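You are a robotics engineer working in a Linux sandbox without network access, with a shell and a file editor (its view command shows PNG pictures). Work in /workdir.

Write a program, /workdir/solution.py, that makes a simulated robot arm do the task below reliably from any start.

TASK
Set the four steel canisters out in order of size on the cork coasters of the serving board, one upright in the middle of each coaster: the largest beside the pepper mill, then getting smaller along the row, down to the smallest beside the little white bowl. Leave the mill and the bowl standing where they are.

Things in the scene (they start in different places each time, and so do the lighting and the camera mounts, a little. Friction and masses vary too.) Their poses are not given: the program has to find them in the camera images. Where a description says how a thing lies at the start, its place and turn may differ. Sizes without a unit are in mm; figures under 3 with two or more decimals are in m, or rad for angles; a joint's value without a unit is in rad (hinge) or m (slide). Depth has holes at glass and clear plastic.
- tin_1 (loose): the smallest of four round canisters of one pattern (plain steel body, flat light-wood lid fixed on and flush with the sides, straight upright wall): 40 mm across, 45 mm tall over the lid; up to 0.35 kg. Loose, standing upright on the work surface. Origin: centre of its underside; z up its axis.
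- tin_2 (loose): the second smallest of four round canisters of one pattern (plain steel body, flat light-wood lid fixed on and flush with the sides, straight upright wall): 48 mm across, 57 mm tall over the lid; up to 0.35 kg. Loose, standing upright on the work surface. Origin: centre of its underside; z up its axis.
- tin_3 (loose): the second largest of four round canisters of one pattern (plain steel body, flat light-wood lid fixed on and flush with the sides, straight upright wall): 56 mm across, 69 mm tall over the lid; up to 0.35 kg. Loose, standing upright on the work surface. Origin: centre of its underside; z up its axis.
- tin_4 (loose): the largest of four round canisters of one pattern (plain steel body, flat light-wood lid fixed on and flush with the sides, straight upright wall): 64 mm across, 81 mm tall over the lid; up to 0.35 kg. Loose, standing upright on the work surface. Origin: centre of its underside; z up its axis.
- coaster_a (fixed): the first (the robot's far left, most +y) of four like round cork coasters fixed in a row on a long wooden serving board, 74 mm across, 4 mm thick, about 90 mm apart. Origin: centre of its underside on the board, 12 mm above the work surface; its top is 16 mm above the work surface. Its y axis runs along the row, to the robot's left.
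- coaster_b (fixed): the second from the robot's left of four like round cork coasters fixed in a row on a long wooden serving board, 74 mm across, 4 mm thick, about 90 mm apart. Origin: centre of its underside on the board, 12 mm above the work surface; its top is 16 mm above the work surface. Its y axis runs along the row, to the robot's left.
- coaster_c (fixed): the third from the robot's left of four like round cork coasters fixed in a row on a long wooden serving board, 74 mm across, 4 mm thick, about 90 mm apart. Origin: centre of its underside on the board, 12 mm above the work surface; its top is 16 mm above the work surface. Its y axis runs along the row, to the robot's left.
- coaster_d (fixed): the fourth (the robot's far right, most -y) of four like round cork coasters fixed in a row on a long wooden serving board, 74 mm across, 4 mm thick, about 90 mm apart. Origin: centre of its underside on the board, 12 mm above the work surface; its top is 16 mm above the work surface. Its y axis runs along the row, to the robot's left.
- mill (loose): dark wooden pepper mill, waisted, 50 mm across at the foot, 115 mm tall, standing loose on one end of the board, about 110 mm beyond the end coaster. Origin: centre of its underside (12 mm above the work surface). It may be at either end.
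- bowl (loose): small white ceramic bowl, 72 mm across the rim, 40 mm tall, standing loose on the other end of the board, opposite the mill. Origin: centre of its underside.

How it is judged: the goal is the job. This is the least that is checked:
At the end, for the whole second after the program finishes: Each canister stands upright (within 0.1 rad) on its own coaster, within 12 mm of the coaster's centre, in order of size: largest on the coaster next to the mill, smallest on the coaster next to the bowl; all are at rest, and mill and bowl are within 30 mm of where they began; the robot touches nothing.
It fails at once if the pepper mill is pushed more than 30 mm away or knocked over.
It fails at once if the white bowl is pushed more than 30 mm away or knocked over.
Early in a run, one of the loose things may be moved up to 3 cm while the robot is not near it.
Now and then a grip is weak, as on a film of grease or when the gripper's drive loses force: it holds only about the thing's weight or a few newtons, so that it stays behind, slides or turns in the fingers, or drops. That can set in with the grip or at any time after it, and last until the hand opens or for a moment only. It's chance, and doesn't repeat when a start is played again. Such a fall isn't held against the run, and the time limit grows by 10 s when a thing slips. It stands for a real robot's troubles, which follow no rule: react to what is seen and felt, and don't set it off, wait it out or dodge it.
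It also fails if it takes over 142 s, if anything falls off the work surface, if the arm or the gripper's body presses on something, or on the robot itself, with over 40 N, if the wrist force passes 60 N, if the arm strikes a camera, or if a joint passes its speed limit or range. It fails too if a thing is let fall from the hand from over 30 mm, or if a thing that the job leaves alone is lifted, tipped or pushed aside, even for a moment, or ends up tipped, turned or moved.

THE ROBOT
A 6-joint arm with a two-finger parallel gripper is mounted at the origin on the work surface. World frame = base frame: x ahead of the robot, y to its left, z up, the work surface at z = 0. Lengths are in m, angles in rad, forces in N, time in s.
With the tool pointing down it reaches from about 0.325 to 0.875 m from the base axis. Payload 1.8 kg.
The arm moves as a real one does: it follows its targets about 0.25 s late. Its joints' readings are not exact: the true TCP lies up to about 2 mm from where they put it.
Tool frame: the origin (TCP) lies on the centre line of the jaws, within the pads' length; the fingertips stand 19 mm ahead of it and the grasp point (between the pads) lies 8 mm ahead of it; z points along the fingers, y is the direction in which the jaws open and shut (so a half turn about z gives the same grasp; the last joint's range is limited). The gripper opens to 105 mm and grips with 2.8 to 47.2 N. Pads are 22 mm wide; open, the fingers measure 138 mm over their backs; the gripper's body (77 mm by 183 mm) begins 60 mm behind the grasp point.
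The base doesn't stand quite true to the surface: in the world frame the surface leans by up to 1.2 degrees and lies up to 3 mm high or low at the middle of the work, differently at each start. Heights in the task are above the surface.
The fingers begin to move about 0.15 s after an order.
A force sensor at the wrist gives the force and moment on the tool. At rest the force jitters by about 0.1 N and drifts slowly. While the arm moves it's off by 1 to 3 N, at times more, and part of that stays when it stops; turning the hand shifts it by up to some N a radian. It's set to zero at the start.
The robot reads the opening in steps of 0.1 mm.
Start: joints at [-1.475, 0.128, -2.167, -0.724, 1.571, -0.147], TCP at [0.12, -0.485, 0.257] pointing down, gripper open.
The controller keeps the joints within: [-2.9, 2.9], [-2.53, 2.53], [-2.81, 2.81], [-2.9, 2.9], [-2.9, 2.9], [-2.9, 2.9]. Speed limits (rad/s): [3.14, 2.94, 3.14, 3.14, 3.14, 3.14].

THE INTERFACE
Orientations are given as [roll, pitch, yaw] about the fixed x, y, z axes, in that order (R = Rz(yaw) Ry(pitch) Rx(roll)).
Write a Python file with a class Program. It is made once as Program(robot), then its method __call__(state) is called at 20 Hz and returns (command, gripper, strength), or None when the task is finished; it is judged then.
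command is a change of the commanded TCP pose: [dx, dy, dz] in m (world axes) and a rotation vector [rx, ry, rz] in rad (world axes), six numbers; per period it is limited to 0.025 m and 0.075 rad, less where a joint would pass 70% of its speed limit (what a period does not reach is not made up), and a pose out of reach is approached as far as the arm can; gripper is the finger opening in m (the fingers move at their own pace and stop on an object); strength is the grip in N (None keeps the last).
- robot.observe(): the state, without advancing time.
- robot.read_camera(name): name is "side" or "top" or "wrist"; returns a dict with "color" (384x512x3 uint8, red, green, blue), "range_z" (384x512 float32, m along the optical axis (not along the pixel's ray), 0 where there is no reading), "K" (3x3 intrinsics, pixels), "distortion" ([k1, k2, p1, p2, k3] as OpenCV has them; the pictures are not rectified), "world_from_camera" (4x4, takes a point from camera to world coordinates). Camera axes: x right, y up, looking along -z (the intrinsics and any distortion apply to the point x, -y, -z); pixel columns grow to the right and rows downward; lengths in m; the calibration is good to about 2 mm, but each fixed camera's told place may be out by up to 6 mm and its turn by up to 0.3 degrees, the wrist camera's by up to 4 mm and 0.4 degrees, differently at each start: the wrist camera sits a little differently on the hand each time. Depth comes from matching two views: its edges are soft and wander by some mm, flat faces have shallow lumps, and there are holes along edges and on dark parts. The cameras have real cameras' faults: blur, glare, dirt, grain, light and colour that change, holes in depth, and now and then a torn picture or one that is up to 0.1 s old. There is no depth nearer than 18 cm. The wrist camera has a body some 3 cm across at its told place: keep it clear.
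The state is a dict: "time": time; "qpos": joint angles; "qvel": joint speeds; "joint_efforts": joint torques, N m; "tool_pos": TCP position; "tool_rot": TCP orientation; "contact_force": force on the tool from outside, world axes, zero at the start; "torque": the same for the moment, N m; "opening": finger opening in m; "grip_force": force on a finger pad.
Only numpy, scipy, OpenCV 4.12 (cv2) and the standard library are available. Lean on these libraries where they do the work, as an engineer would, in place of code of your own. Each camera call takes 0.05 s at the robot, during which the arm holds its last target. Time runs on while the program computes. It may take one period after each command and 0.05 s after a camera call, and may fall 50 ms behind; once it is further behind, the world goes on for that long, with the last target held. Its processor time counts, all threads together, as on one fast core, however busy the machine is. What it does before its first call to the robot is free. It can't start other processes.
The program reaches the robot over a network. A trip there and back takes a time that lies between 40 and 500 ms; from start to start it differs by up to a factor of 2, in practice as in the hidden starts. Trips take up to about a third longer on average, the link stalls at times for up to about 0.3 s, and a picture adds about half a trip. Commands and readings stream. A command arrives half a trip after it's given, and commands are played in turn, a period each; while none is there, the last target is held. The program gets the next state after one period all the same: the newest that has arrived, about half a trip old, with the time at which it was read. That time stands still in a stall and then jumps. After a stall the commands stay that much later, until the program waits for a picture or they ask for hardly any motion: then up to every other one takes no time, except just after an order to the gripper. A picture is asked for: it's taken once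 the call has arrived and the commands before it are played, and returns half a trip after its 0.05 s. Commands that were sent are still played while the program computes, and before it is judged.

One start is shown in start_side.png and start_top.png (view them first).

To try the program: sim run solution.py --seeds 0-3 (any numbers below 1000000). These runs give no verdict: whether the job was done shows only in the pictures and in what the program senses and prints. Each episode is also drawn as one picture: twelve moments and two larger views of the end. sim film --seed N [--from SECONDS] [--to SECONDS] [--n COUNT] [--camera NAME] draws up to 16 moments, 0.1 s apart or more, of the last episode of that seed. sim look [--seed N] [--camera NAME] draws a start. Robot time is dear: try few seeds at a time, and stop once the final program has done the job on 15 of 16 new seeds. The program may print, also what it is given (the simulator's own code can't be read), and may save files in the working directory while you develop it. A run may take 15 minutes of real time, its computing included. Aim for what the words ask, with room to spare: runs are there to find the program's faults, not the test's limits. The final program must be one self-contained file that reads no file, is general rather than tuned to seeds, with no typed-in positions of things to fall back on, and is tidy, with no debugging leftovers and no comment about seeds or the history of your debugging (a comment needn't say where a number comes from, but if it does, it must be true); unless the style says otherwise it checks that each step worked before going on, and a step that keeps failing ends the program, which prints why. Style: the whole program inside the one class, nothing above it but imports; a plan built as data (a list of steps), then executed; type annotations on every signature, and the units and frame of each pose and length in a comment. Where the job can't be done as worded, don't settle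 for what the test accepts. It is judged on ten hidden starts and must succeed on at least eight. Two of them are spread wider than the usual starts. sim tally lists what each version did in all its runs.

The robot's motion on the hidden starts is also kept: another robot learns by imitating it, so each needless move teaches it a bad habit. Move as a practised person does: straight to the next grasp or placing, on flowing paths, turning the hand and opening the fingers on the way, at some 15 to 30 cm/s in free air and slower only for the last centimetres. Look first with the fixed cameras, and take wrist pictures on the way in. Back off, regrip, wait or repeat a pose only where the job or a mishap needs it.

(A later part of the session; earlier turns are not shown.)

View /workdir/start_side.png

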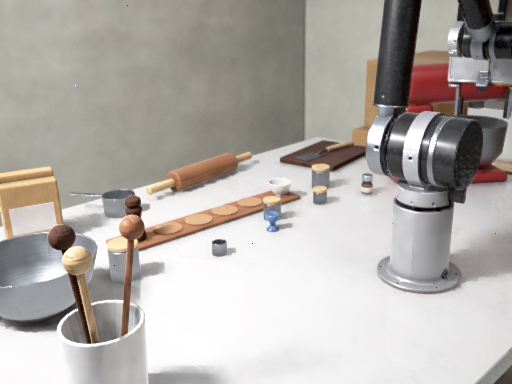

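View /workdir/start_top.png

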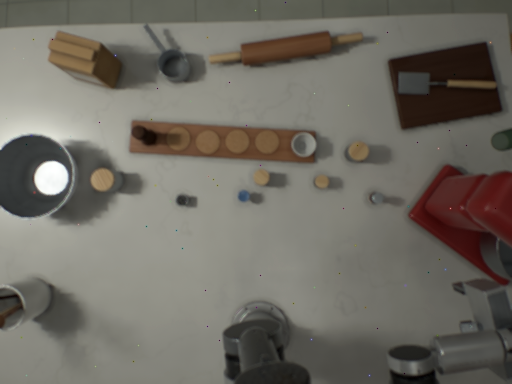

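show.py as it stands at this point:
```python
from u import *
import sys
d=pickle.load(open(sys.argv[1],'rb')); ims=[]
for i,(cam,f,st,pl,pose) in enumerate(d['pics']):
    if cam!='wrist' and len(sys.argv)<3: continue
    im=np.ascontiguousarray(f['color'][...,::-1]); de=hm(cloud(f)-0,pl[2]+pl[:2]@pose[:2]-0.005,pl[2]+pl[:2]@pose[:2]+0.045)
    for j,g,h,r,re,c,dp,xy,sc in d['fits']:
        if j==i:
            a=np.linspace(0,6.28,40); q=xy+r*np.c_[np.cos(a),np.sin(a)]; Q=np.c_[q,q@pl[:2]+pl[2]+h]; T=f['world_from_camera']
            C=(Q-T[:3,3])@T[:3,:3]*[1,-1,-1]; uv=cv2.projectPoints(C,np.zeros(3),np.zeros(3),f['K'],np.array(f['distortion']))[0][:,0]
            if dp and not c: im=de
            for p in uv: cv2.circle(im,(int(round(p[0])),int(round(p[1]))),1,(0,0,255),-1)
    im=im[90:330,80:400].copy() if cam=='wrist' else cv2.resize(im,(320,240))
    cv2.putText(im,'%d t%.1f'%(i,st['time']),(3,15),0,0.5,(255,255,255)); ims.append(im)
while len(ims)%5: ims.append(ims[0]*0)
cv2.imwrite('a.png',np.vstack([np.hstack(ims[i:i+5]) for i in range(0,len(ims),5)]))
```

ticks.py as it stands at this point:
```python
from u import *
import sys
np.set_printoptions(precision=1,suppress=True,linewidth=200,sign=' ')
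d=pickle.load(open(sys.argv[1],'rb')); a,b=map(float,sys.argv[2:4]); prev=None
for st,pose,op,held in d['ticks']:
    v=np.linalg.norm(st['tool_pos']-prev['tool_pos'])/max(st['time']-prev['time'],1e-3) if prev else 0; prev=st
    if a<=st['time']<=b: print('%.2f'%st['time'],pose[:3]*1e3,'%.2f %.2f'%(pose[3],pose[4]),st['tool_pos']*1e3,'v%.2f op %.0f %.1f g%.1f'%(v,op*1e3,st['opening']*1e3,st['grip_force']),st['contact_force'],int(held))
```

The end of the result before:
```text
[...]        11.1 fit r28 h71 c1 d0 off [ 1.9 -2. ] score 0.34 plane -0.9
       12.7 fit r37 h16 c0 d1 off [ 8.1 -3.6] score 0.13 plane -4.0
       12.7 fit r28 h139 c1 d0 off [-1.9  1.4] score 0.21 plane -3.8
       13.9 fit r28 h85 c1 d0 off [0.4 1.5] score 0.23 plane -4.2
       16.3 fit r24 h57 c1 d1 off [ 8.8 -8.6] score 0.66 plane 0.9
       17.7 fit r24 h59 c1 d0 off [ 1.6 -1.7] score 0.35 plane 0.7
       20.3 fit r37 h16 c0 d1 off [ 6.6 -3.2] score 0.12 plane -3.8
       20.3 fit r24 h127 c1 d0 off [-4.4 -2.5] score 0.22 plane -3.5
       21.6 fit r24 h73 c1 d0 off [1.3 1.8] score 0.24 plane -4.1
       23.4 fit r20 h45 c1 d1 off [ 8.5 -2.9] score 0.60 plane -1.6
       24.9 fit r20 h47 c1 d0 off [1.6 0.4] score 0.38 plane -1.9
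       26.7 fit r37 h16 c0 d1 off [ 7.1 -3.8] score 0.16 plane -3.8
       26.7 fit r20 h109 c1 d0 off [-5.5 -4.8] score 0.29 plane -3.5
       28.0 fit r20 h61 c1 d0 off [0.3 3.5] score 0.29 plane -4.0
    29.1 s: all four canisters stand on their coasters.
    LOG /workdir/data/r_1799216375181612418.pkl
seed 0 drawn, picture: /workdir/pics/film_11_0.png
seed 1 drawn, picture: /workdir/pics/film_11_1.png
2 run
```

```bash
cd /workdir; python3 show.py data/r_1799216378155356435.pkl; python3 ticks.py data/r_1799216378155356435.pkl 0 14.5
```

View /workdir/a.png

View /workdir/pics/film_11_0.png

```text
0.00 [ 120.9 -484.3  256.4] -1.33 0.00 [ 120.2 -484.8  256.6] v0.00 op 105 105.4 g0.0 [ 0.  0.  0.] 0
0.27 [ 122.8 -482.7  256. ] -1.33 0.00 [ 120.2 -484.8  256.6] v0.00 op 105 105.4 g0.0 [-0. -0. -0.] 0
0.34 [ 126.1 -480.2  255.2] -1.33 0.00 [ 120.2 -484.8  256.6] v0.00 op 105 105.4 g0.0 [-0.1  0.1  0. ] 0
0.39 [ 130.8 -476.5  254.1] -1.33 0.00 [ 120.2 -484.8  256.6] v0.00 op 105 105.4 g0.0 [-0.  0. -0.] 0
0.44 [ 136.7 -471.9  252.7] -1.33 0.00 [ 120.2 -484.8  256.6] v0.00 op 105 105.4 g0.0 [-0.2  0.   0. ] 0
0.49 [ 144.  -466.2  251. ] -1.33 0.00 [ 120.2 -484.8  256.6] v0.00 op 105 105.1 g0.0 [-0.   0.1 -0.1] 0
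0.54 [ 152.7 -459.5  249. ] -1.33 0.00 [ 120.2 -484.8  256.6] v0.00 op 92 105.0 g0.0 [-0.6 -0.  -0.3] 0
0.60 [ 162.6 -451.7  246.7] -1.33 0.00 [ 121.3 -484.3  256.4] v0.02 op 92 105.0 g0.0 [-0.9 -0.7  0.8] 0
0.64 [ 173.3 -443.4  244.2] -1.33 0.00 [ 123.3 -482.7  255.3] v0.07 op 92 105.0 g0.0 [-0.8  0.4  0.1] 0
0.70 [ 184.1 -435.   241.7] -1.33 0.00 [ 127.7 -479.2  253.7] v0.10 op 92 105.0 g0.0 [-1.3 -0.4  0. ] 0
0.75 [ 194.8 -426.6  239.2] -1.33 0.00 [ 133.  -475.1  252.5] v0.14 op 92 105.0 g0.0 [-1.9 -1.1  0.5] 0
0.79 [ 205.5 -418.2  236.6] -1.33 0.00 [ 138.4 -471.   251.5] v0.16 op 92 102.8 g0.0 [-1.1  0.1 -0.6] 0
0.84 [ 216.3 -409.9  234.1] -1.33 0.00 [ 146.  -465.4  250.2] v0.19 op 92 96.6 g0.0 [-0.6 -0.8  0.2] 0
0.89 [ 227.  -401.5  231.6] -1.33 0.00 [ 154.5 -459.   248.7] v0.21 op 92 93.6 g0.0 [-0.9 -0.9 -0.9] 0
0.94 [ 237.7 -393.1  229.1] -1.33 0.00 [ 163.7 -452.1  246.9] v0.23 op 92 92.5 g0.0 [-0.9 -1.1 -0.7] 0
0.99 [ 248.5 -384.8  226.6] -1.33 0.00 [ 173.4 -444.8  244.8] v0.25 op 92 92.2 g0.0 [-0.4  0.3 -0.4] 0
1.04 [ 259.2 -376.4  224.1] -1.33 0.00 [ 183.5 -437.   242.5] v0.26 op 92 92.0 g0.0 [ 0.1  0.6  0.5] 0
1.09 [ 269.9 -368.   221.6] -1.33 0.00 [ 193.8 -429.1  240.2] v0.26 op 92 92.0 g0.0 [-0.4 -0.   0.1] 0
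1.14 [ 280.7 -359.7  219.1] -1.33 0.00 [ 204.2 -421.1  237.7] v0.27 op 92 92.0 g0.0 [ 0.1  0.6  0.2] 0
1.19 [ 291.4 -351.3  216.6] -1.33 0.00 [ 214.7 -413.   235.3] v0.27 op 92 92.0 g0.0 [ 0.2 -0.2 -0.3] 0
1.25 [ 302.1 -342.9  214. ] -1.33 0.00 [ 227.1 -403.4  233. ] v0.27 op 92 92.0 g0.0 [-0.5  0.1 -0.1] 0
1.30 [ 312.9 -334.5  211.5] -1.33 0.00 [ 237.7 -395.3  231.5] v0.27 op 92 92.0 g0.0 [-1.4 -0.2 -0.5] 0
1.34 [ 323.6 -326.2  209. ] -1.33 0.00 [ 246.7 -388.5  230.6] v0.27 op 92 92.0 g0.0 [-0.8  0.7 -1.4] 0
1.40 [ 334.3 -317.8  206.5] -1.33 0.00 [ 259.4 -379.   229.1] v0.27 op 92 92.0 g0.0 [-0.1  1.4 -0.3] 0
1.44 [ 345.1 -309.4  204. ] -1.33 0.00 [ 268.4 -372.2  227.5] v0.27 op 92 92.0 g0.0 [-0.  -1.1 -0.1] 0
1.50 [ 355.8 -301.1  201.5] -1.33 0.00 [ 280.9 -362.5  224.8] v0.28 op 92 92.0 g0.0 [ 0.3  1.  -0. ] 0
1.55 [ 366.5 -292.7  199. ] -1.33 0.00 [ 291.6 -354.2  222.2] v0.28 op 92 92.0 g0.0 [-0.3  0.8  0.3] 0
1.59 [ 377.3 -284.3  196.5] -1.33 0.00 [ 300.5 -347.2  220. ] v0.28 op 92 92.0 g0.0 [-0.6  0.9  0.5] 0
1.64 [ 388. -276.  194.] -1.33 0.00 [ 311.3 -338.8  217.4] v0.28 op 92 92.0 g0.0 [ 0.3  0.2  1.6] 0
1.69 [ 398.7 -267.6  191.4] -1.33 0.00 [ 322.  -330.5  214.9] v0.28 op 92 92.0 g0.0 [ 0.  -0.6 -0.4] 0
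1.75 [ 409.5 -259.2  188.9] -1.33 0.00 [ 334.2 -320.3  211.5] v0.28 op 92 92.0 g0.0 [-0.1  0.7 -0.1] 0
1.79 [ 420.2 -250.8  186.4] -1.33 0.00 [ 342.5 -312.7  208.6] v0.28 op 92 92.0 g0.0 [-1.1  0.3 -0.4] 0
1.84 [ 430.9 -242.5  183.9] -1.33 0.00 [ 352.2 -303.1  204.8] v0.28 op 92 92.0 g0.0 [ 0.4 -0.1 -0.1] 0
1.89 [ 441.6 -234.1  181.4] -1.33 0.00 [ 361.8 -293.6  201. ] v0.28 op 92 92.0 g0.0 [ 0.8  0.3 -0.1] 0
1.94 [ 452.4 -225.7  178.9] -1.33 0.00 [ 372.1 -285.   198.1] v0.28 op 92 92.0 g0.0 [ 1.1 -0.  -0.5] 0
2.00 [ 463.1 -217.4  176.4] -1.33 0.00 [ 384.6 -275.4  195.3] v0.27 op 92 92.0 g0.0 [ 0.  -0.2  0.3] 0
2.04 [ 473.8 -209.   173.9] -1.33 0.00 [ 393.5 -268.6  193.3] v0.27 op 92 92.0 g0.0 [ 0.9  0.3 -0.2] 0
2.10 [ 484.4 -200.8  171.4] -1.33 0.00 [ 405.9 -259.   190.5] v0.27 op 92 92.0 g0.0 [-0.4  0.1  0.9] 0
2.14 [ 494.2 -193.1  168.9] -1.33 0.00 [ 414.8 -252.1  188.5] v0.27 op 92 92.0 g0.0 [-1.1  0.9  0.2] 0
2.19 [ 503.1 -186.2  166.3] -1.33 0.00 [ 425.5 -243.9  186. ] v0.27 op 92 92.0 g0.0 [-0.8  0.2 -0.2] 0
2.25 [ 510.9 -180.1  162.7] -1.33 0.00 [ 438.  -234.2  183.1] v0.27 op 92 92.0 g0.0 [ 0.4 -0.1  0.9] 0
2.29 [ 517.2 -175.2  157.5] -1.33 0.00 [ 446.9 -227.4  181.1] v0.27 op 92 92.0 g0.0 [ 0.7  0.6  0.5] 0
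2.34 [ 521.2 -172.1  150.7] -1.33 0.00 [ 457.4 -219.2  178.6] v0.27 op 92 92.0 g0.0 [ 0.4  0.9 -0. ] 0
2.39 [ 523.3 -170.5  143.6] -1.33 0.00 [ 467.8 -211.1  176.2] v0.27 op 92 92.0 g0.0 [-0.4 -0.5 -0.5] 0
2.44 [ 524.3 -169.6  137.3] -1.33 0.00 [ 477.7 -203.3  173.6] v0.26 op 92 92.0 g0.0 [ 0.1  1.1 -0.9] 0
2.49 [ 525.  -169.1  131.9] -1.33 0.00 [ 487.1 -196.1  170.9] v0.24 op 92 92.0 g0.0 [-0.8  0.4 -0.3] 0
2.54 [ 523.6 -169.5  128.4] -1.33 0.00 [ 495.6 -189.5  167.6] v0.22 op 92 92.0 g0.0 [-1.1  0.1  0.5] 0
2.73 [ 521.8 -169.9  123.4] -1.33 0.00 [ 515.  -173.3  147.6] v0.17 op 92 92.0 g0.0 [ 0.9  0.9 -1.2] 0
2.77 [ 520.1 -170.3  117.3] -1.33 0.00 [ 516.7 -171.5  143. ] v0.13 op 92 92.0 g0.0 [ 0.7  0.8 -1.5] 0
2.83 [ 519.5 -170.5  111. ] -1.33 0.00 [ 518.8 -170.2  138.4] v0.09 op 92 92.0 g0.0 [ 0.2  0.7 -0.4] 0
2.88 [ 519.4 -170.5  104.7] -1.33 0.00 [ 520.1 -169.9  136.3] v0.06 op 92 92.0 g0.0 [ 0.3 -0.1 -0.2] 0
2.93 [ 519.4 -170.5   98.4] -1.33 0.00 [ 521.5 -170.2  133.9] v0.05 op 92 92.0 g0.0 [-0.   0.7 -0.1] 0
2.98 [ 519.4 -170.5   92.1] -1.33 0.00 [ 522.8 -170.8  131.8] v0.05 op 92 92.0 g0.0 [-0.1 -0.3  0.5] 0
3.03 [ 519.4 -170.5   85.7] -1.33 0.00 [ 524.2 -171.4  129.1] v0.06 op 92 92.0 g0.0 [ 0.2 -0.4  1.1] 0
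3.08 [ 519.4 -170.5   79.6] -1.33 0.00 [ 525.3 -171.9  126.1] v0.08 op 92 92.0 g0.0 [ 0.5  0.6  1. ] 0
3.12 [ 519.4 -170.5   74.4] -1.33 0.00 [ 525.6 -172.1  121.2] v0.10 op 92 92.0 g0.0 [ 0.2  0.1  0.2] 0
3.17 [ 519.4 -170.5   70.2] -1.33 0.00 [ 525.3 -171.9  115.3] v0.12 op 92 92.0 g0.0 [-0.2 -0.1 -0.4] 0
3.23 [ 519.4 -170.5   67. ] -1.33 0.00 [ 524.9 -171.8  109. ] v0.13 op 92 92.0 g0.0 [-0.1 -0.7  0.3] 0
3.27 [ 519.4 -170.5   64.8] -1.33 0.00 [ 524.8 -171.7  102.7] v0.13 op 92 92.0 g0.0 [ 0.2  0.   0.5] 0
3.33 [ 519.4 -170.5   63.6] -1.33 0.00 [ 524.5 -171.6   96.4] v0.13 op 92 92.0 g0.0 [ 0.7 -0.8 -0.3] 0
3.38 [ 519.4 -170.5   63.6] -1.33 0.00 [ 524.3 -171.5   90.3] v0.12 op 92 92.0 g0.0 [-0.5 -0.5 -0.5] 0
3.43 [ 519.4 -170.5   63.6] -1.33 0.00 [ 524.1 -171.4   83.9] v0.11 op 92 92.0 g0.0 [-0.   0.1  0.6] 0
3.48 [ 519.4 -170.5   63.6] -1.33 0.00 [ 523.5 -171.1   78.9] v0.10 op 92 92.0 g0.0 [ 0.1  0.7 -0.4] 0
3.52 [ 519.4 -170.5   63.6] -1.33 0.00 [ 522.8 -170.8   75.1] v0.09 op 92 92.0 g0.0 [ 0.4  0.1 -0.8] 0
3.58 [ 519.4 -170.5   63.6] -1.33 0.00 [ 521.9 -170.3   70.9] v0.07 op 92 92.0 g0.0 [-0.2 -0.1 -0.4] 0
3.62 [ 519.4 -170.5   63.6] -1.33 0.00 [ 521.4 -169.9   68.9] v0.05 op 48 92.0 g0.0 [-0.3 -0.  -1. ] 0
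3.67 [ 519.4 -170.5   63.6] -1.33 0.00 [ 521.1 -169.8   67.4] v0.03 op 48 92.0 g0.0 [-0.4  0.  -0.3] 0
3.90 [ 519.4 -170.5   63.6] -1.33 0.00 [ 520.8 -169.6   66. ] v0.01 op 48 84.2 g0.0 [ 0.  -0.1 -0.2] 0
3.95 [ 519.4 -170.5   63.6] -1.33 0.00 [ 520.7 -169.6   65.8] v0.01 op 48 75.8 g0.0 [-0.   0.2 -0. ] 0
4.00 [ 519.4 -170.5   63.6] -1.33 0.00 [ 520.6 -169.5   65.5] v0.01 op 48 66.7 g0.0 [-0.3  0.3 -0. ] 0
4.05 [ 519.4 -170.5   63.6] -1.33 0.00 [ 520.7 -169.5   65.5] v0.00 op 48 63.7 g18.0 [ 0.1  1.1  2.7] 0
4.10 [ 519.5 -170.5   64.5] -1.33 0.00 [ 520.6 -169.9   65.5] v0.01 op 48 63.7 g18.0 [ 0.2  0.8  3.2] 1
4.28 [ 519.5 -170.5   67.1] -1.33 0.00 [ 520.4 -170.9   65.4] v0.01 op 48 63.7 g18.0 [ 0.5  1.1  6. ] 1
4.32 [ 519.5 -170.5   71.4] -1.33 0.00 [ 520.4 -171.    65.4] v0.00 op 48 63.7 g18.0 [ 0.4  1.3  5.9] 1
4.38 [ 519.7 -170.4   77.5] -1.33 0.00 [ 520.4 -171.1   65.4] v0.00 op 48 63.7 g18.0 [ 0.4  1.2  5.9] 1
4.42 [ 520.  -170.3   85.4] -1.33 0.00 [ 520.3 -171.    65.4] v0.00 op 48 63.7 g18.0 [ 0.4  1.2  5.9] 1
4.47 [ 521.2 -170.1   94.9] -1.33 0.00 [ 520.3 -171.1   65.4] v0.00 op 48 63.7 g18.0 [ 0.5  1.3  5.8] 1
4.52 [ 524.9 -169.3  105.5] -1.33 0.00 [ 520.3 -171.1   65.4] v0.00 op 48 63.7 g18.0 [ 0.6  1.1  5.2] 1
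4.57 [ 534.1 -167.4  114.3] -1.33 0.00 [ 519.9 -170.8   65.5] v0.01 op 48 63.7 g18.0 [ 0.9  0.2 -1.7] 1
4.62 [ 547.1 -164.6  118.7] -1.33 0.00 [ 518.4 -170.2   66.2] v0.04 op 48 63.7 g18.0 [-0.2  0.  -4.5] 1
4.67 [ 560.6 -161.8  120.9] -1.33 0.00 [ 517.4 -169.6   69.6] v0.07 op 48 63.7 g18.0 [-0.4 -0.3 -5.1] 1
4.72 [ 574.  -158.9  122.6] -1.33 0.00 [ 517.2 -169.5   75.6] v0.12 op 48 63.7 g18.0 [-0.1 -0.3 -3.4] 1
4.78 [ 586.5 -156.3  124. ] -1.33 0.00 [ 517.1 -169.5   83.5] v0.14 op 48 63.7 g18.0 [-2.2  0.2 -3.8] 1
4.83 [ 597.9 -153.9  125.1] -1.33 0.00 [ 520.5 -170.5   91.6] v0.18 op 48 63.7 g18.0 [-1.7 -0.  -4.2] 1
4.88 [ 608.4 -151.7  125.8] -1.33 0.00 [ 527.9 -171.    99.9] v0.22 op 48 63.7 g18.0 [-1.2 -1.3 -2.5] 1
4.92 [ 617.9 -149.7  125.5] -1.33 0.00 [ 535.9 -170.7  105.7] v0.24 op 48 63.7 g18.0 [-0.3 -0.4 -1.8] 1
4.97 [ 626.  -147.9  123.2] -1.33 0.00 [ 548.3 -169.   111.7] v0.24 op 48 63.7 g18.0 [-0.4 -0.8 -4. ] 1
5.02 [ 631.8 -146.7  118.5] -1.33 0.00 [ 557.8 -167.5  115.9] v0.25 op 48 63.7 g18.0 [ 0.4 -0.9 -3.1] 1
5.07 [ 635.  -146.   112.9] -1.33 0.00 [ 569.6 -165.5  120.3] v0.25 op 48 63.7 g18.0 [ 0.4 -0.8 -3.8] 1
5.12 [ 637.1 -145.6  107.8] -1.33 0.00 [ 580.9 -163.4  123.1] v0.24 op 48 63.7 g18.0 [-0.8  0.2 -2.9] 1
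5.17 [ 636.5 -145.2  104.6] -1.33 0.00 [ 591.5 -161.2  124.4] v0.22 op 48 63.7 g18.0 [-0.3 -1.4 -3.8] 1
5.35 [ 635.8 -144.9  101.4] -1.33 0.00 [ 619.8 -154.9  117.6] v0.16 op 48 63.7 g18.0 [ 1.   0.3 -2.2] 1
5.40 [ 635.2 -144.5   98.2] -1.33 0.00 [ 623.6 -153.5  113.7] v0.11 op 48 63.7 g18.0 [-0.2  0.7 -4.4] 1
5.45 [ 634.7 -144.2   94.9] -1.33 0.00 [ 626.5 -152.2  110.6] v0.09 op 48 63.7 g18.0 [-0.1  0.  -3.4] 1
5.50 [ 634.2 -144.    91.7] -1.33 0.00 [ 629.1 -151.   108.7] v0.07 op 48 63.7 g18.0 [-0.1 -0.3 -3. ] 1
5.55 [ 633.9 -143.8   88.4] -1.33 0.00 [ 630.8 -149.7  107. ] v0.05 op 48 63.7 g18.0 [ 0.4  0.3 -2. ] 1
5.60 [ 633.8 -143.7   85.1] -1.33 0.00 [ 631.4 -148.3  104.7] v0.06 op 48 63.7 g18.0 [-0.1  0.3 -2.7] 1
5.66 [ 633.7 -143.7   82.1] -1.33 0.00 [ 632. -147.  102.] v0.05 op 48 63.7 g18.0 [ 0.   0.5 -2.9] 1
5.70 [ 633.7 -143.7   79.9] -1.33 0.00 [ 632.8 -146.5  100.3] v0.05 op 48 63.7 g18.0 [ 0.  -0.  -2.5] 1
5.75 [ 633.7 -143.7   78.7] -1.33 0.00 [ 633.5 -146.    98. ] v0.05 op 48 63.7 g18.0 [ 0.2 -0.2 -2.5] 1
5.80 [ 633.7 -143.7   78.7] -1.33 0.00 [ 634.2 -145.5   95.3] v0.06 op 48 63.7 g18.0 [ 0.4  0.3 -2.7] 1
5.85 [ 633.7 -143.7   78.7] -1.33 0.00 [ 634.6 -145.2   92.4] v0.06 op 48 63.7 g18.0 [ 0.2 -0.  -3.1] 1
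5.90 [ 633.7 -143.7   78.7] -1.33 0.00 [ 634.9 -145.1   89.5] v0.06 op 48 63.7 g18.0 [ 0.1 -0.6 -2.5] 1
5.95 [ 633.7 -143.7   78.7] -1.33 0.00 [ 635.  -144.9   86.7] v0.06 op 48 63.7 g18.0 [ 0.7  0.1 -2.8] 1
6.00 [ 633.7 -143.7   78.7] -1.33 0.00 [ 635.1 -144.8   84.4] v0.05 op 48 63.7 g18.0 [ 0.5  0.5 -2.9] 1
6.06 [ 633.7 -143.7   78.1] -1.33 0.00 [ 635.1 -144.7   82.6] v0.03 op 48 63.7 g18.0 [ 0.1  0.3 -3.3] 1
6.10 [ 633.7 -143.7   77.5] -1.33 0.00 [ 635.3 -144.7   81.9] v0.02 op 48 63.7 g18.0 [ 0.1  0.5 -3.2] 1
6.15 [ 633.7 -143.7   77.5] -1.33 0.00 [ 635.5 -144.8   81.7] v0.01 op 48 63.7 g18.0 [-0.7  0.2 -1.9] 1
6.20 [ 633.7 -143.7   77.5] -1.33 0.00 [ 635.7 -144.8   81.8] v0.01 op 48 63.7 g18.0 [-0.   0.3 -3. ] 1
6.26 [ 633.7 -143.7   77.5] -1.33 0.00 [ 635.8 -144.8   81.8] v0.00 op 48 63.7 g18.0 [ 0.3 -0.  -2.8] 1
6.31 [ 633.7 -143.7   77.5] -1.33 0.00 [ 635.8 -144.8   81.7] v0.00 op 48 63.7 g18.0 [-0.3 -0.3  0.5] 1
6.36 [ 633.7 -143.7   81.6] -1.33 0.00 [ 635.8 -144.9   81.6] v0.00 op 48 63.7 g18.0 [-1.9 -0.2  5. ] 1
6.41 [ 633.7 -143.7   81.6] -1.33 0.00 [ 635.8 -144.9   81.6] v0.00 op 84 63.7 g18.0 [-3.3  0.1  8.5] 0
6.45 [ 633.7 -143.7   81.6] -1.33 0.00 [ 635.8 -144.9   81.6] v0.00 op 84 63.7 g18.0 [-3.1  0.3  8.5] 0
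6.51 [ 633.7 -143.7   81.6] -1.33 0.00 [ 635.9 -144.9   81.6] v0.00 op 84 63.7 g18.0 [-3.1  0.3  8.7] 0
6.56 [ 633.7 -143.7   81.6] -1.33 0.00 [ 635.9 -144.9   81.6] v0.00 op 84 63.7 g18.0 [-3.   0.2  8.6] 0
6.60 [ 633.7 -143.7   81.6] -1.33 0.00 [ 635.8 -144.9   81.6] v0.00 op 84 63.7 g18.0 [-3.   0.3  8.7] 0
6.65 [ 633.7 -143.7   81.6] -1.33 0.00 [ 635.6 -144.8   81.3] v0.01 op 84 66.8 g0.0 [-0.2  0.3 -0.9] 0
6.70 [ 633.7 -143.7   82.6] -1.33 0.00 [ 635.4 -144.7   81.1] v0.01 op 84 74.0 g0.0 [ 0.4  0.2 -0.1] 0
6.88 [ 633.7 -143.7   85. ] -1.33 0.00 [ 633.8 -144.2   79.6] v0.01 op 84 83.8 g0.0 [ 0.1  0.3  0.3] 0
6.93 [ 633.7 -143.7   89.1] -1.33 0.00 [ 633.6 -144.    79.4] v0.01 op 84 83.9 g0.0 [-0.1  0.3  0.1] 0
6.99 [ 633.7 -143.7   94.8] -1.33 0.00 [ 633.5 -144.    79.8] v0.01 op 84 84.0 g0.0 [ 0.1  0.2  0.1] 0
7.03 [ 633.6 -143.8  102.3] -1.33 0.00 [ 633.5 -144.    80.4] v0.01 op 84 84.0 g0.0 [ 0.2 -0.2  0. ] 0
7.08 [ 633.2 -144.   111.3] -1.33 0.00 [ 633.6 -144.    81.3] v0.02 op 84 84.0 g0.0 [ 0.1  0.2 -0. ] 0
7.13 [ 632.  -144.8  121.9] -1.33 0.00 [ 633.5 -144.1   82.7] v0.03 op 84 84.0 g0.0 [-0.3  0.3  0.2] 0
7.18 [ 627.8 -147.6  133.1] -1.33 0.00 [ 633.4 -144.    84.6] v0.04 op 84 84.0 g0.0 [-0.2  0.5 -0. ] 0
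7.23 [ 618.4 -154.   140. ] -1.33 0.00 [ 633.1 -143.9   87.7] v0.06 op 84 84.0 g0.0 [ 0.   0.9 -0.8] 0
7.28 [ 607.5 -161.7  142.4] -1.33 0.00 [ 632.8 -143.8   92. ] v0.09 op 84 84.0 g0.0 [ 0.2 -0.  -0.9] 0
7.33 [ 596.7 -169.9  143.3] -1.33 0.00 [ 632.5 -143.6   98. ] v0.12 op 84 84.0 g0.0 [ 0.4 -0.3 -0.8] 0
7.38 [ 586.1 -178.4  143.9] -1.33 0.00 [ 632.2 -143.6  105.8] v0.16 op 84 84.0 g0.0 [-0.   0.3 -0.4] 0
7.43 [ 575.7 -187.2  144.4] -1.33 0.00 [ 631.4 -143.3  115. ] v0.18 op 84 84.0 g0.0 [ 0.4  1.2 -0. ] 0
7.48 [ 565.7 -196.3  144.9] -1.33 0.00 [ 628.5 -143.9  124. ] v0.19 op 84 84.0 g0.0 [ 0.8  1.7  0.2] 0
7.54 [ 556.  -205.8  145.4] -1.33 0.00 [ 622.3 -147.6  132.8] v0.20 op 84 84.0 g0.0 [ 0.9  1.5  0.3] 0
7.58 [ 546.5 -215.6  145.9] -1.33 0.00 [ 616.3 -152.1  137.6] v0.21 op 84 84.0 g0.0 [ 1.5  0.7  0.3] 0
7.63 [ 537.4 -225.7  146.4] -1.33 0.00 [ 607.4 -158.4  141.1] v0.23 op 84 84.0 g0.0 [-0.1  0.5  0.3] 0
7.68 [ 528.7 -236.1  146.8] -1.33 0.00 [ 597.2 -165.5  142.5] v0.25 op 84 84.0 g0.0 [-1.3  0.4  0.4] 0
7.74 [ 520.3 -246.7  147. ] -1.33 0.00 [ 585.6 -174.8  143.8] v0.25 op 84 84.0 g0.0 [-0.5  0.9  0.3] 0
7.78 [ 512.3 -257.7  147.2] -1.33 0.00 [ 577.6 -182.1  144.7] v0.26 op 84 84.0 g0.0 [ 0.5  1.1 -0. ] 0
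7.83 [ 504.6 -268.9  147.3] -1.33 0.00 [ 568.2 -191.1  145.5] v0.26 op 84 84.0 g0.0 [ 0.2  1.   0.2] 0
7.88 [ 497.4 -280.1  147.4] -1.33 0.00 [ 558.9 -200.5  146.2] v0.26 op 84 84.0 g0.0 [ 0.1  1.2  1.2] 0
7.93 [ 491.1 -290.6  147.3] -1.33 0.00 [ 549.8 -210.2  146.8] v0.27 op 84 84.0 g0.0 [-0.4  2.2  1.1] 0
7.98 [ 485.6 -300.4  146.8] -1.33 0.00 [ 541.  -220.3  147.3] v0.27 op 84 84.0 g0.0 [-1.5 -0.1  0.1] 0
8.03 [ 480.7 -309.3  145.4] -1.33 0.00 [ 532.6 -230.7  147.8] v0.27 op 84 84.0 g0.0 [-0.2 -0.3 -0.5] 0
8.08 [ 476.8 -316.9  141.9] -1.33 0.00 [ 524.4 -241.3  148.1] v0.27 op 84 84.0 g0.0 [-0.1  0.9  0.5] 0
8.13 [ 474.2 -322.   135.9] -1.33 0.00 [ 516.7 -252.   148.3] v0.26 op 84 84.0 g0.0 [-0.8 -0.2  0.1] 0
8.19 [ 473.  -324.5  129.1] -1.33 0.00 [ 508.4 -264.4  148.5] v0.26 op 84 84.0 g0.0 [-0.5  1.1  0.5] 0
8.23 [ 472.4 -325.7  122.9] -1.33 0.00 [ 502.9 -273.1  148.4] v0.25 op 84 84.0 g0.0 [-0.4  0.2  1. ] 0
8.29 [ 472.  -326.5  117.7] -1.33 0.00 [ 496.  -284.7  148.3] v0.23 op 84 84.0 g0.0 [ 0.7 -0.1 -0.7] 0
8.33 [ 471.1 -326.6  114. ] -1.33 0.00 [ 492.  -292.5  148.8] v0.21 op 84 84.0 g0.0 [-0.2 -1.7  0.9] 0
8.51 [ 469.9 -326.8  108.8] -1.33 0.00 [ 480.5 -315.9  137.9] v0.16 op 84 84.0 g0.0 [-0.5  1.   0.4] 0
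8.56 [ 468.9 -327.   102.6] -1.33 0.00 [ 477.5 -318.9  130.7] v0.17 op 84 84.0 g0.0 [-0.2 -1.  -0.4] 0
8.62 [ 468.6 -327.    96.4] -1.33 0.00 [ 474.9 -321.1  123.9] v0.13 op 84 84.0 g0.0 [-0.  -1.1 -1.1] 0
8.67 [ 468.5 -327.    90.1] -1.33 0.00 [ 473.6 -322.7  120.2] v0.08 op 84 84.0 g0.0 [-0.1 -0.5 -0.8] 0
8.72 [ 468.5 -327.    83.8] -1.33 0.00 [ 472.9 -324.1  117.7] v0.06 op 84 84.0 g0.0 [ 0.1 -0.1  0.8] 0
8.76 [ 468.5 -327.    77.5] -1.33 0.00 [ 472.4 -325.2  115.6] v0.06 op 84 84.0 g0.0 [ 1.   0.4  0.5] 0
8.81 [ 468.5 -327.    71.2] -1.33 0.00 [ 471.7 -326.1  112.2] v0.07 op 84 84.0 g0.0 [ 0.2  0.2  0.1] 0
8.86 [ 468.5 -327.    65.2] -1.33 0.00 [ 471.1 -326.7  107.7] v0.09 op 84 84.0 g0.0 [-0.6  0.  -0.4] 0
8.91 [ 468.5 -327.    60. ] -1.33 0.00 [ 470.4 -327.   102.1] v0.11 op 84 84.0 g0.0 [-0.2 -0.5  0.5] 0
8.96 [ 468.5 -327.    55.9] -1.33 0.00 [ 470.  -327.2   96.1] v0.12 op 84 84.0 g0.0 [-0.4 -0.8  0.1] 0
9.02 [ 468.5 -327.    52.7] -1.33 0.00 [ 469.6 -327.2   88.8] v0.13 op 84 84.0 g0.0 [-0.2 -0.1  0.6] 0
9.06 [ 468.5 -327.    50.5] -1.33 0.00 [ 469.4 -327.2   83.6] v0.12 op 84 84.0 g0.0 [-0.8 -0.4  0.4] 0
9.11 [ 468.5 -327.    49.3] -1.33 0.00 [ 469.2 -327.1   77.4] v0.12 op 84 84.0 g0.0 [-0.6 -0.1  0.1] 0
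9.16 [ 468.5 -327.    49.3] -1.33 0.00 [ 469.  -327.    71.4] v0.12 op 84 84.0 g0.0 [ 0.4  0.1  0.3] 0
9.21 [ 468.5 -327.    49.3] -1.33 0.00 [ 468.7 -326.9   65.9] v0.11 op 84 84.0 g0.0 [-0.6 -0.8 -0.8] 0
9.26 [ 468.5 -327.    49.3] -1.33 0.00 [ 468.4 -326.7   61.1] v0.10 op 84 84.0 g0.0 [ 0.2  0.   0. ] 0
9.31 [ 468.5 -327.    49.3] -1.33 0.00 [ 468.1 -326.5   57. ] v0.08 op 84 84.0 g0.0 [-0.1 -0.4 -0.5] 0
9.36 [ 468.5 -327.    49.3] -1.33 0.00 [ 467.8 -326.4   54. ] v0.06 op 40 84.0 g0.0 [ 0.2  0.5 -0.2] 0
9.42 [ 468.5 -327.    49.3] -1.33 0.00 [ 467.7 -326.4   51.9] v0.04 op 40 84.0 g0.0 [-0.1  0.   0. ] 0
9.59 [ 468.5 -327.    49.3] -1.33 0.00 [ 467.9 -326.8   50.7] v0.01 op 40 81.8 g0.0 [ 0.1 -0.1  0.2] 0
9.64 [ 468.5 -327.    49.3] -1.33 0.00 [ 467.9 -326.9   50.7] v0.00 op 40 75.0 g0.0 [ 0.2 -0.1  0.2] 0
9.70 [ 468.5 -327.    49.3] -1.33 0.00 [ 467.9 -327.    50.6] v0.00 op 40 64.8 g0.0 [-0.  -0.   0.2] 0
9.75 [ 468.5 -327.    49.3] -1.33 0.00 [ 467.9 -327.    50.4] v0.00 op 40 55.7 g10.4 [-3.7  1.2  3.6] 0
9.79 [ 468.5 -327.    50.2] -1.33 0.00 [ 468.  -327.    50.5] v0.00 op 40 55.7 g18.0 [-0.3  0.5  2.2] 1
9.97 [ 468.5 -327.    52.7] -1.33 0.00 [ 468.1 -327.1   50.4] v0.00 op 40 55.7 g18.0 [-0.8  0.5  6.1] 1
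10.03 [ 468.5 -327.    57. ] -1.33 0.00 [ 468.1 -327.2   50.4] v0.00 op 40 55.7 g18.0 [-0.7  0.6  6.2] 1
10.08 [ 468.5 -327.    63.1] -1.33 0.00 [ 468.1 -327.2   50.4] v0.00 op 40 55.7 g18.0 [-0.7  0.6  6.3] 1
10.12 [ 468.5 -327.    70.8] -1.33 0.00 [ 468.1 -327.2   50.4] v0.00 op 40 55.7 g18.0 [-0.7  0.6  6.2] 1
10.18 [ 468.5 -327.    80.3] -1.33 0.00 [ 468.1 -327.2   50.4] v0.00 op 40 55.7 g18.0 [-0.7  0.5  6.2] 1
10.22 [ 468.6 -326.9   91.5] -1.33 0.00 [ 468.1 -327.2   50.4] v0.00 op 40 55.7 g18.0 [-0.3  0.2  4.9] 1
10.28 [ 468.8 -326.6  104.4] -1.33 0.00 [ 467.7 -326.8   50.6] v0.01 op 40 55.7 g18.0 [-0.2 -0.4 -1.6] 1
10.33 [ 469.9 -325.1  118.1] -1.33 0.00 [ 466.9 -326.1   52.5] v0.04 op 40 55.7 g18.0 [ 0.1 -0.  -3.1] 1
10.38 [ 473.4 -320.3  130.5] -1.33 0.00 [ 466.9 -326.1   56.4] v0.09 op 40 55.7 g18.0 [-0.3 -0.1 -3.1] 1
10.43 [ 480.1 -311.3  138.5] -1.33 0.00 [ 467.3 -326.4   63.8] v0.15 op 40 55.7 g18.0 [ 0.2  0.2 -2. ] 1
10.47 [ 487.8 -300.8  143.2] -1.33 0.00 [ 467.6 -326.7   72.6] v0.18 op 40 55.7 g18.0 [ 0.7  0.1 -1.5] 1
10.53 [ 495.8 -290.   146.7] -1.33 0.00 [ 467.6 -326.7   84.2] v0.20 op 40 55.7 g18.0 [ 0.7 -0.4 -1.1] 1
10.58 [ 503.8 -279.1  149.9] -1.33 0.00 [ 467.3 -326.4   94.7] v0.21 op 40 55.7 g18.0 [-0.5 -0.  -0.9] 1
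10.62 [ 511.8 -268.2  153.1] -1.33 0.00 [ 467.5 -326.1  103.9] v0.22 op 40 55.7 g18.0 [ 0.  -1.5 -1.4] 1
10.68 [ 519.8 -257.4  156.3] -1.33 0.00 [ 469.9 -324.1  114.9] v0.23 op 40 55.7 g18.0 [-0.3 -1.6  0.5] 1
10.72 [ 527.8 -246.5  159.5] -1.33 0.00 [ 474.4 -319.5  124.7] v0.23 op 40 55.7 g18.0 [ 0.2 -1.5 -0.3] 1
10.78 [ 535.8 -235.6  162.6] -1.33 0.00 [ 480.  -312.6  132.5] v0.24 op 40 55.7 g18.0 [-1.5 -1.8 -0. ] 1
10.82 [ 543.9 -224.7  165.8] -1.33 0.00 [ 486.5 -304.2  138.4] v0.24 op 40 55.7 g18.0 [-0.5 -1.8 -1.3] 1
10.88 [ 551.9 -213.8  169. ] -1.33 0.00 [ 494.6 -293.1  143.6] v0.25 op 40 55.7 g18.0 [-0.1 -0.7 -0.7] 1
10.93 [ 559.9 -202.9  172. ] -1.33 0.00 [ 500.7 -284.8  146.7] v0.26 op 40 55.7 g18.0 [ 0.4 -1.4 -1.7] 1
10.97 [ 568.  -192.   174.8] -1.33 0.00 [ 508.3 -274.5  150. ] v0.26 op 40 55.7 g18.0 [ 0.  -0.6 -1.1] 1
11.03 [ 576.1 -180.9  177.1] -1.33 0.00 [ 516.  -264.   153.3] v0.27 op 40 55.7 g18.0 [ 0.4 -1.1 -0.7] 1
11.08 [ 584.3 -169.8  178.5] -1.33 0.00 [ 525.2 -251.7  157. ] v0.27 op 40 55.7 g18.0 [-0.  -0.8 -2.4] 1
11.12 [ 592.5 -158.7  179.2] -1.33 0.00 [ 531.9 -242.9  159.7] v0.27 op 40 55.7 g18.0 [-0.9 -0.6 -1.2] 1
11.18 [ 600.8 -147.5  179.5] -1.33 0.00 [ 539.9 -232.3  162.8] v0.27 op 40 55.7 g18.0 [-1.6  0.6 -1.8] 1
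11.22 [ 609.  -136.3  179.6] -1.33 0.00 [ 548.1 -221.7  165.9] v0.28 op 40 55.7 g18.0 [-0.1  0.6 -1.3] 1
11.28 [ 617.2 -125.1  179.7] -1.33 0.00 [ 556.3 -210.9  168.8] v0.28 op 40 55.7 g18.0 [-0.8  0.1 -0.9] 1
11.32 [ 625.5 -113.9  179.8] -1.33 0.00 [ 564.6 -200.2  172.2] v0.28 op 40 55.7 g18.0 [-1.5 -0.7 -1.5] 1
11.38 [ 633.7 -102.8  179.5] -1.33 0.00 [ 573.2 -189.5  176.1] v0.29 op 40 55.7 g18.0 [-0.2 -0.8 -1.3] 1
11.43 [641.9 -91.6 178.4] -1.33 0.00 [ 581.9 -178.8  179.8] v0.29 op 40 55.7 g18.0 [ 0.  -1.7 -3. ] 1
11.48 [649.8 -80.8 174.9] -1.33 0.00 [ 592.  -166.1  182.3] v0.28 op 40 55.7 g18.0 [-0.   0.1 -2.3] 1
11.53 [656.4 -71.9 167. ] -1.33 0.00 [ 598.9 -156.9  183.2] v0.28 op 40 55.7 g18.0 [-0.4 -0.5 -2.3] 1
11.57 [660. -67. 156.] -1.33 0.00 [ 607.2 -145.8  183.5] v0.28 op 40 55.7 g18.0 [-0. -0. -1.] 1
11.62 [661.5 -65.  144.6] -1.33 0.00 [ 615.4 -134.8  183.4] v0.28 op 40 55.7 g18.0 [-0.5 -0.8 -0.5] 1
11.68 [662.  -64.3 134. ] -1.33 0.00 [ 623.8 -123.8  183. ] v0.28 op 40 55.7 g18.0 [-0.2 -0.8 -0.2] 1
11.72 [662.2 -64.  124.4] -1.33 0.00 [ 632.2 -113.1  181.9] v0.27 op 40 55.7 g18.0 [ 0.4 -0.7  0.5] 1
11.78 [662.3 -64.  115.8] -1.33 0.00 [ 639.9 -103.   179.2] v0.26 op 40 55.7 g18.0 [ 0.5 -0.4  0.9] 1
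11.82 [662.3 -63.9 108.3] -1.33 0.00 [645.4 -94.  172.9] v0.25 op 40 55.7 g18.0 [-1.   0.1  0.1] 1
11.88 [662.3 -63.9 101.8] -1.33 0.00 [649.4 -86.9 164.5] v0.23 op 40 55.7 g18.0 [-0.6 -0.1 -1.3] 1
11.93 [662.3 -63.9  96.3] -1.33 0.00 [653.2 -81.  153.8] v0.22 op 40 55.7 g18.0 [ 1.9 -0.4 -1. ] 1
11.98 [661.3 -63.6  93.2] -1.33 0.00 [655.2 -77.8 144. ] v0.21 op 40 55.7 g18.0 [ 0.9  0.3 -1.2] 1
12.15 [660.2 -63.2  90.1] -1.33 0.00 [658.5 -73.3 115.5] v0.17 op 40 55.7 g18.0 [ 1.  -0.1 -2.1] 1
12.21 [659.2 -62.8  86.9] -1.33 0.00 [659.1 -72.5 108.5] v0.12 op 40 55.7 g18.0 [ 0.1 -0.7 -1.5] 1
12.26 [658.2 -62.5  83.7] -1.33 0.00 [659.6 -71.3 104.2] v0.09 op 40 55.7 g18.0 [-0.2  0.9 -2. ] 1
12.30 [657.5 -62.2  80.4] -1.33 0.00 [660.2 -70.2 101.9] v0.06 op 40 55.7 g18.0 [-0.3  0.3 -2. ] 1
12.35 [657.  -62.   77.1] -1.33 0.00 [661.2 -69.  100.1] v0.05 op 40 55.7 g18.0 [ 0.3  0.5 -1.7] 1
12.41 [656.7 -61.9  73.8] -1.33 0.00 [662.4 -67.7  98.5] v0.04 op 40 55.7 g18.0 [-0.5  0.5 -1.4] 1
12.46 [656.7 -61.9  70.7] -1.33 0.00 [663.3 -66.8  97. ] v0.04 op 40 55.7 g18.0 [-0.2  0.5 -0.8] 1
12.50 [656.6 -61.9  68.6] -1.33 0.00 [663.4 -66.2  95.1] v0.05 op 40 55.7 g18.0 [ 0.4  0.7 -0.8] 1
12.56 [656.6 -61.9  67.3] -1.33 0.00 [662.1 -65.1  90.8] v0.08 op 40 55.7 g18.0 [ 0.1  1.1 -1.1] 1
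12.60 [656.6 -61.9  67.3] -1.33 0.00 [660.9 -64.4  87.4] v0.09 op 40 55.7 g18.0 [ 0.2  0.9 -0.9] 1
12.66 [656.6 -61.9  67.3] -1.33 0.00 [659.5 -63.7  82.6] v0.09 op 40 55.7 g18.0 [-0.  -0.2 -1.2] 1
12.70 [656.6 -61.9  67.3] -1.33 0.00 [658.7 -63.3  79.3] v0.08 op 40 55.7 g18.0 [-0.3 -0.6 -1.4] 1
12.75 [656.6 -61.9  67.3] -1.33 0.00 [658.  -63.   75.9] v0.07 op 40 55.7 g18.0 [-0.7 -0.1 -1. ] 1
12.80 [656.6 -61.9  67.3] -1.33 0.00 [657.4 -62.8  72.9] v0.06 op 40 55.7 g18.0 [-0.3  0.4 -1.6] 1
12.85 [656.6 -61.9  66.7] -1.33 0.00 [657.  -62.6  70.8] v0.04 op 40 55.7 g18.0 [-0.3  0.1 -1.5] 1
12.91 [656.6 -61.9  66.1] -1.33 0.00 [656.8 -62.5  69.4] v0.02 op 40 55.7 g18.0 [-0.  -0.  -1.7] 1
12.95 [656.6 -61.9  65.5] -1.33 0.00 [657.  -62.6  69.3] v0.01 op 40 55.7 g18.0 [-0.4 -0.3  1.2] 1
13.00 [656.6 -61.9  64.9] -1.33 0.00 [657.2 -62.6  69.3] v0.00 op 40 55.7 g18.0 [-0.2 -0.  -0.3] 1
13.05 [656.6 -61.9  64.9] -1.33 0.00 [657.3 -62.6  69.3] v0.00 op 40 55.7 g18.0 [-0.2 -0.  -0.5] 1
13.11 [656.6 -61.9  64.9] -1.33 0.00 [657.4 -62.7  69.3] v0.00 op 40 55.7 g18.0 [-0.6  0.2  1.3] 1
13.16 [656.6 -61.9  69.2] -1.33 0.00 [657.6 -62.7  69.2] v0.00 op 40 55.7 g18.0 [-1.5  0.1  5. ] 1
13.20 [656.6 -61.9  69.2] -1.33 0.00 [657.9 -62.8  69.2] v0.01 op 76 55.7 g18.0 [-2.5  0.3  8.6] 0
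13.26 [656.6 -61.9  69.2] -1.33 0.00 [658.2 -62.8  69.2] v0.01 op 76 55.7 g18.0 [-3.4  0.4 11.9] 0
13.31 [656.6 -61.9  69.2] -1.33 0.00 [658.4 -62.9  69.2] v0.00 op 76 55.7 g18.0 [-3.7  0.3 13.2] 0
13.36 [656.6 -61.9  69.2] -1.33 0.00 [658.4 -62.9  69.2] v0.00 op 76 55.7 g18.0 [-3.8  0.3 12.9] 0
13.40 [656.6 -61.9  69.2] -1.33 0.00 [658.4 -62.9  69.2] v0.00 op 76 55.7 g18.0 [-3.8  0.3 13. ] 0
13.45 [656.6 -61.9  69.2] -1.33 0.00 [657.9 -62.7  68.6] v0.01 op 76 58.8 g0.0 [-0.6  0.5 -1. ] 0
13.50 [656.6 -61.9  70.2] -1.33 0.00 [657.7 -62.6  68.5] v0.01 op 76 66.1 g0.0 [-0.4  0.2 -0.5] 0
13.68 [656.6 -61.9  72.7] -1.33 0.00 [656.6 -62.4  67.3] v0.01 op 76 75.7 g0.0 [ 0.1  0.1  0.2] 0
13.72 [656.6 -61.9  76.9] -1.33 0.00 [656.3 -62.4  67.1] v0.01 op 76 76.0 g0.0 [-0.3  0.   0.1] 0
13.78 [656.6 -61.9  82.9] -1.33 0.00 [656.1 -62.3  66.9] v0.01 op 76 76.0 g0.0 [ 0.1  0.1  0. ] 0
13.82 [656.5 -61.8  90.5] -1.33 0.00 [656.  -62.3  67.1] v0.01 op 76 76.0 g0.0 [-0.1 -0.  -0.1] 0
13.88 [656.3 -61.4  99.9] -1.33 0.00 [656.  -62.3  67.9] v0.02 op 76 76.0 g0.0 [-0.3  0.2 -0.2] 0
13.93 [655.3 -60.3 110.8] -1.33 0.00 [656.1 -62.3  69.5] v0.03 op 76 76.0 g0.0 [-0.3 -0.3 -0.2] 0
13.97 [652.  -56.  122.3] -1.33 0.00 [656.1 -62.3  72. ] v0.05 op 76 76.0 g0.0 [-0.8  0.2  0.8] 0
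14.03 [644.8 -46.8 129.2] -1.33 0.00 [656.1 -62.3  75.8] v0.08 op 76 76.0 g0.0 [-0.7 -0.2 -0.5] 0
14.07 [636.5 -36.1 131.8] -1.33 0.00 [656.1 -62.3  81. ] v0.10 op 76 76.0 g0.0 [ 0.3  0.6  0.4] 0
14.13 [628.  -25.3 132.9] -1.33 0.00 [656.1 -62.3  89. ] v0.14 op 76 76.0 g0.0 [ 0.1 -0.3 -0.3] 0
14.18 [619.6 -14.4 133.8] -1.33 0.00 [655.5 -61.6  95.5] v0.16 op 76 76.0 g0.0 [-0.1  0.2 -0.1] 0
14.22 [611.1  -3.5 134.6] -1.33 0.00 [654.2 -59.6 104.2] v0.18 op 76 76.0 g0.0 [ 0.9 -0.2 -0.4] 0
14.28 [ 602.6    7.4  135.4] -1.33 0.00 [650.9 -55.  114.3] v0.20 op 76 76.0 g0.0 [ 0.9 -0.8  0.4] 0
14.32 [ 594.1   18.2  136.1] -1.33 0.00 [647.4 -49.9 120.6] v0.21 op 76 76.0 g0.0 [ 0.5 -0.2  0.4] 0
14.38 [ 585.8   28.9  136.9] -1.33 0.00 [641.7 -42.3 126.4] v0.22 op 76 76.0 g0.0 [ 0.9 -1.6  1.5] 0
14.43 [ 578.1   38.8  137.5] -1.33 0.00 [634.1 -33.3 129.6] v0.24 op 76 76.0 g0.0 [-0.1 -0.2  0.3] 0
14.47 [ 570.9   47.9  137.8] -1.33 0.00 [625.8 -23.5 131.3] v0.26 op 76 76.0 g0.0 [ 0.   0.1  0.3] 0
```

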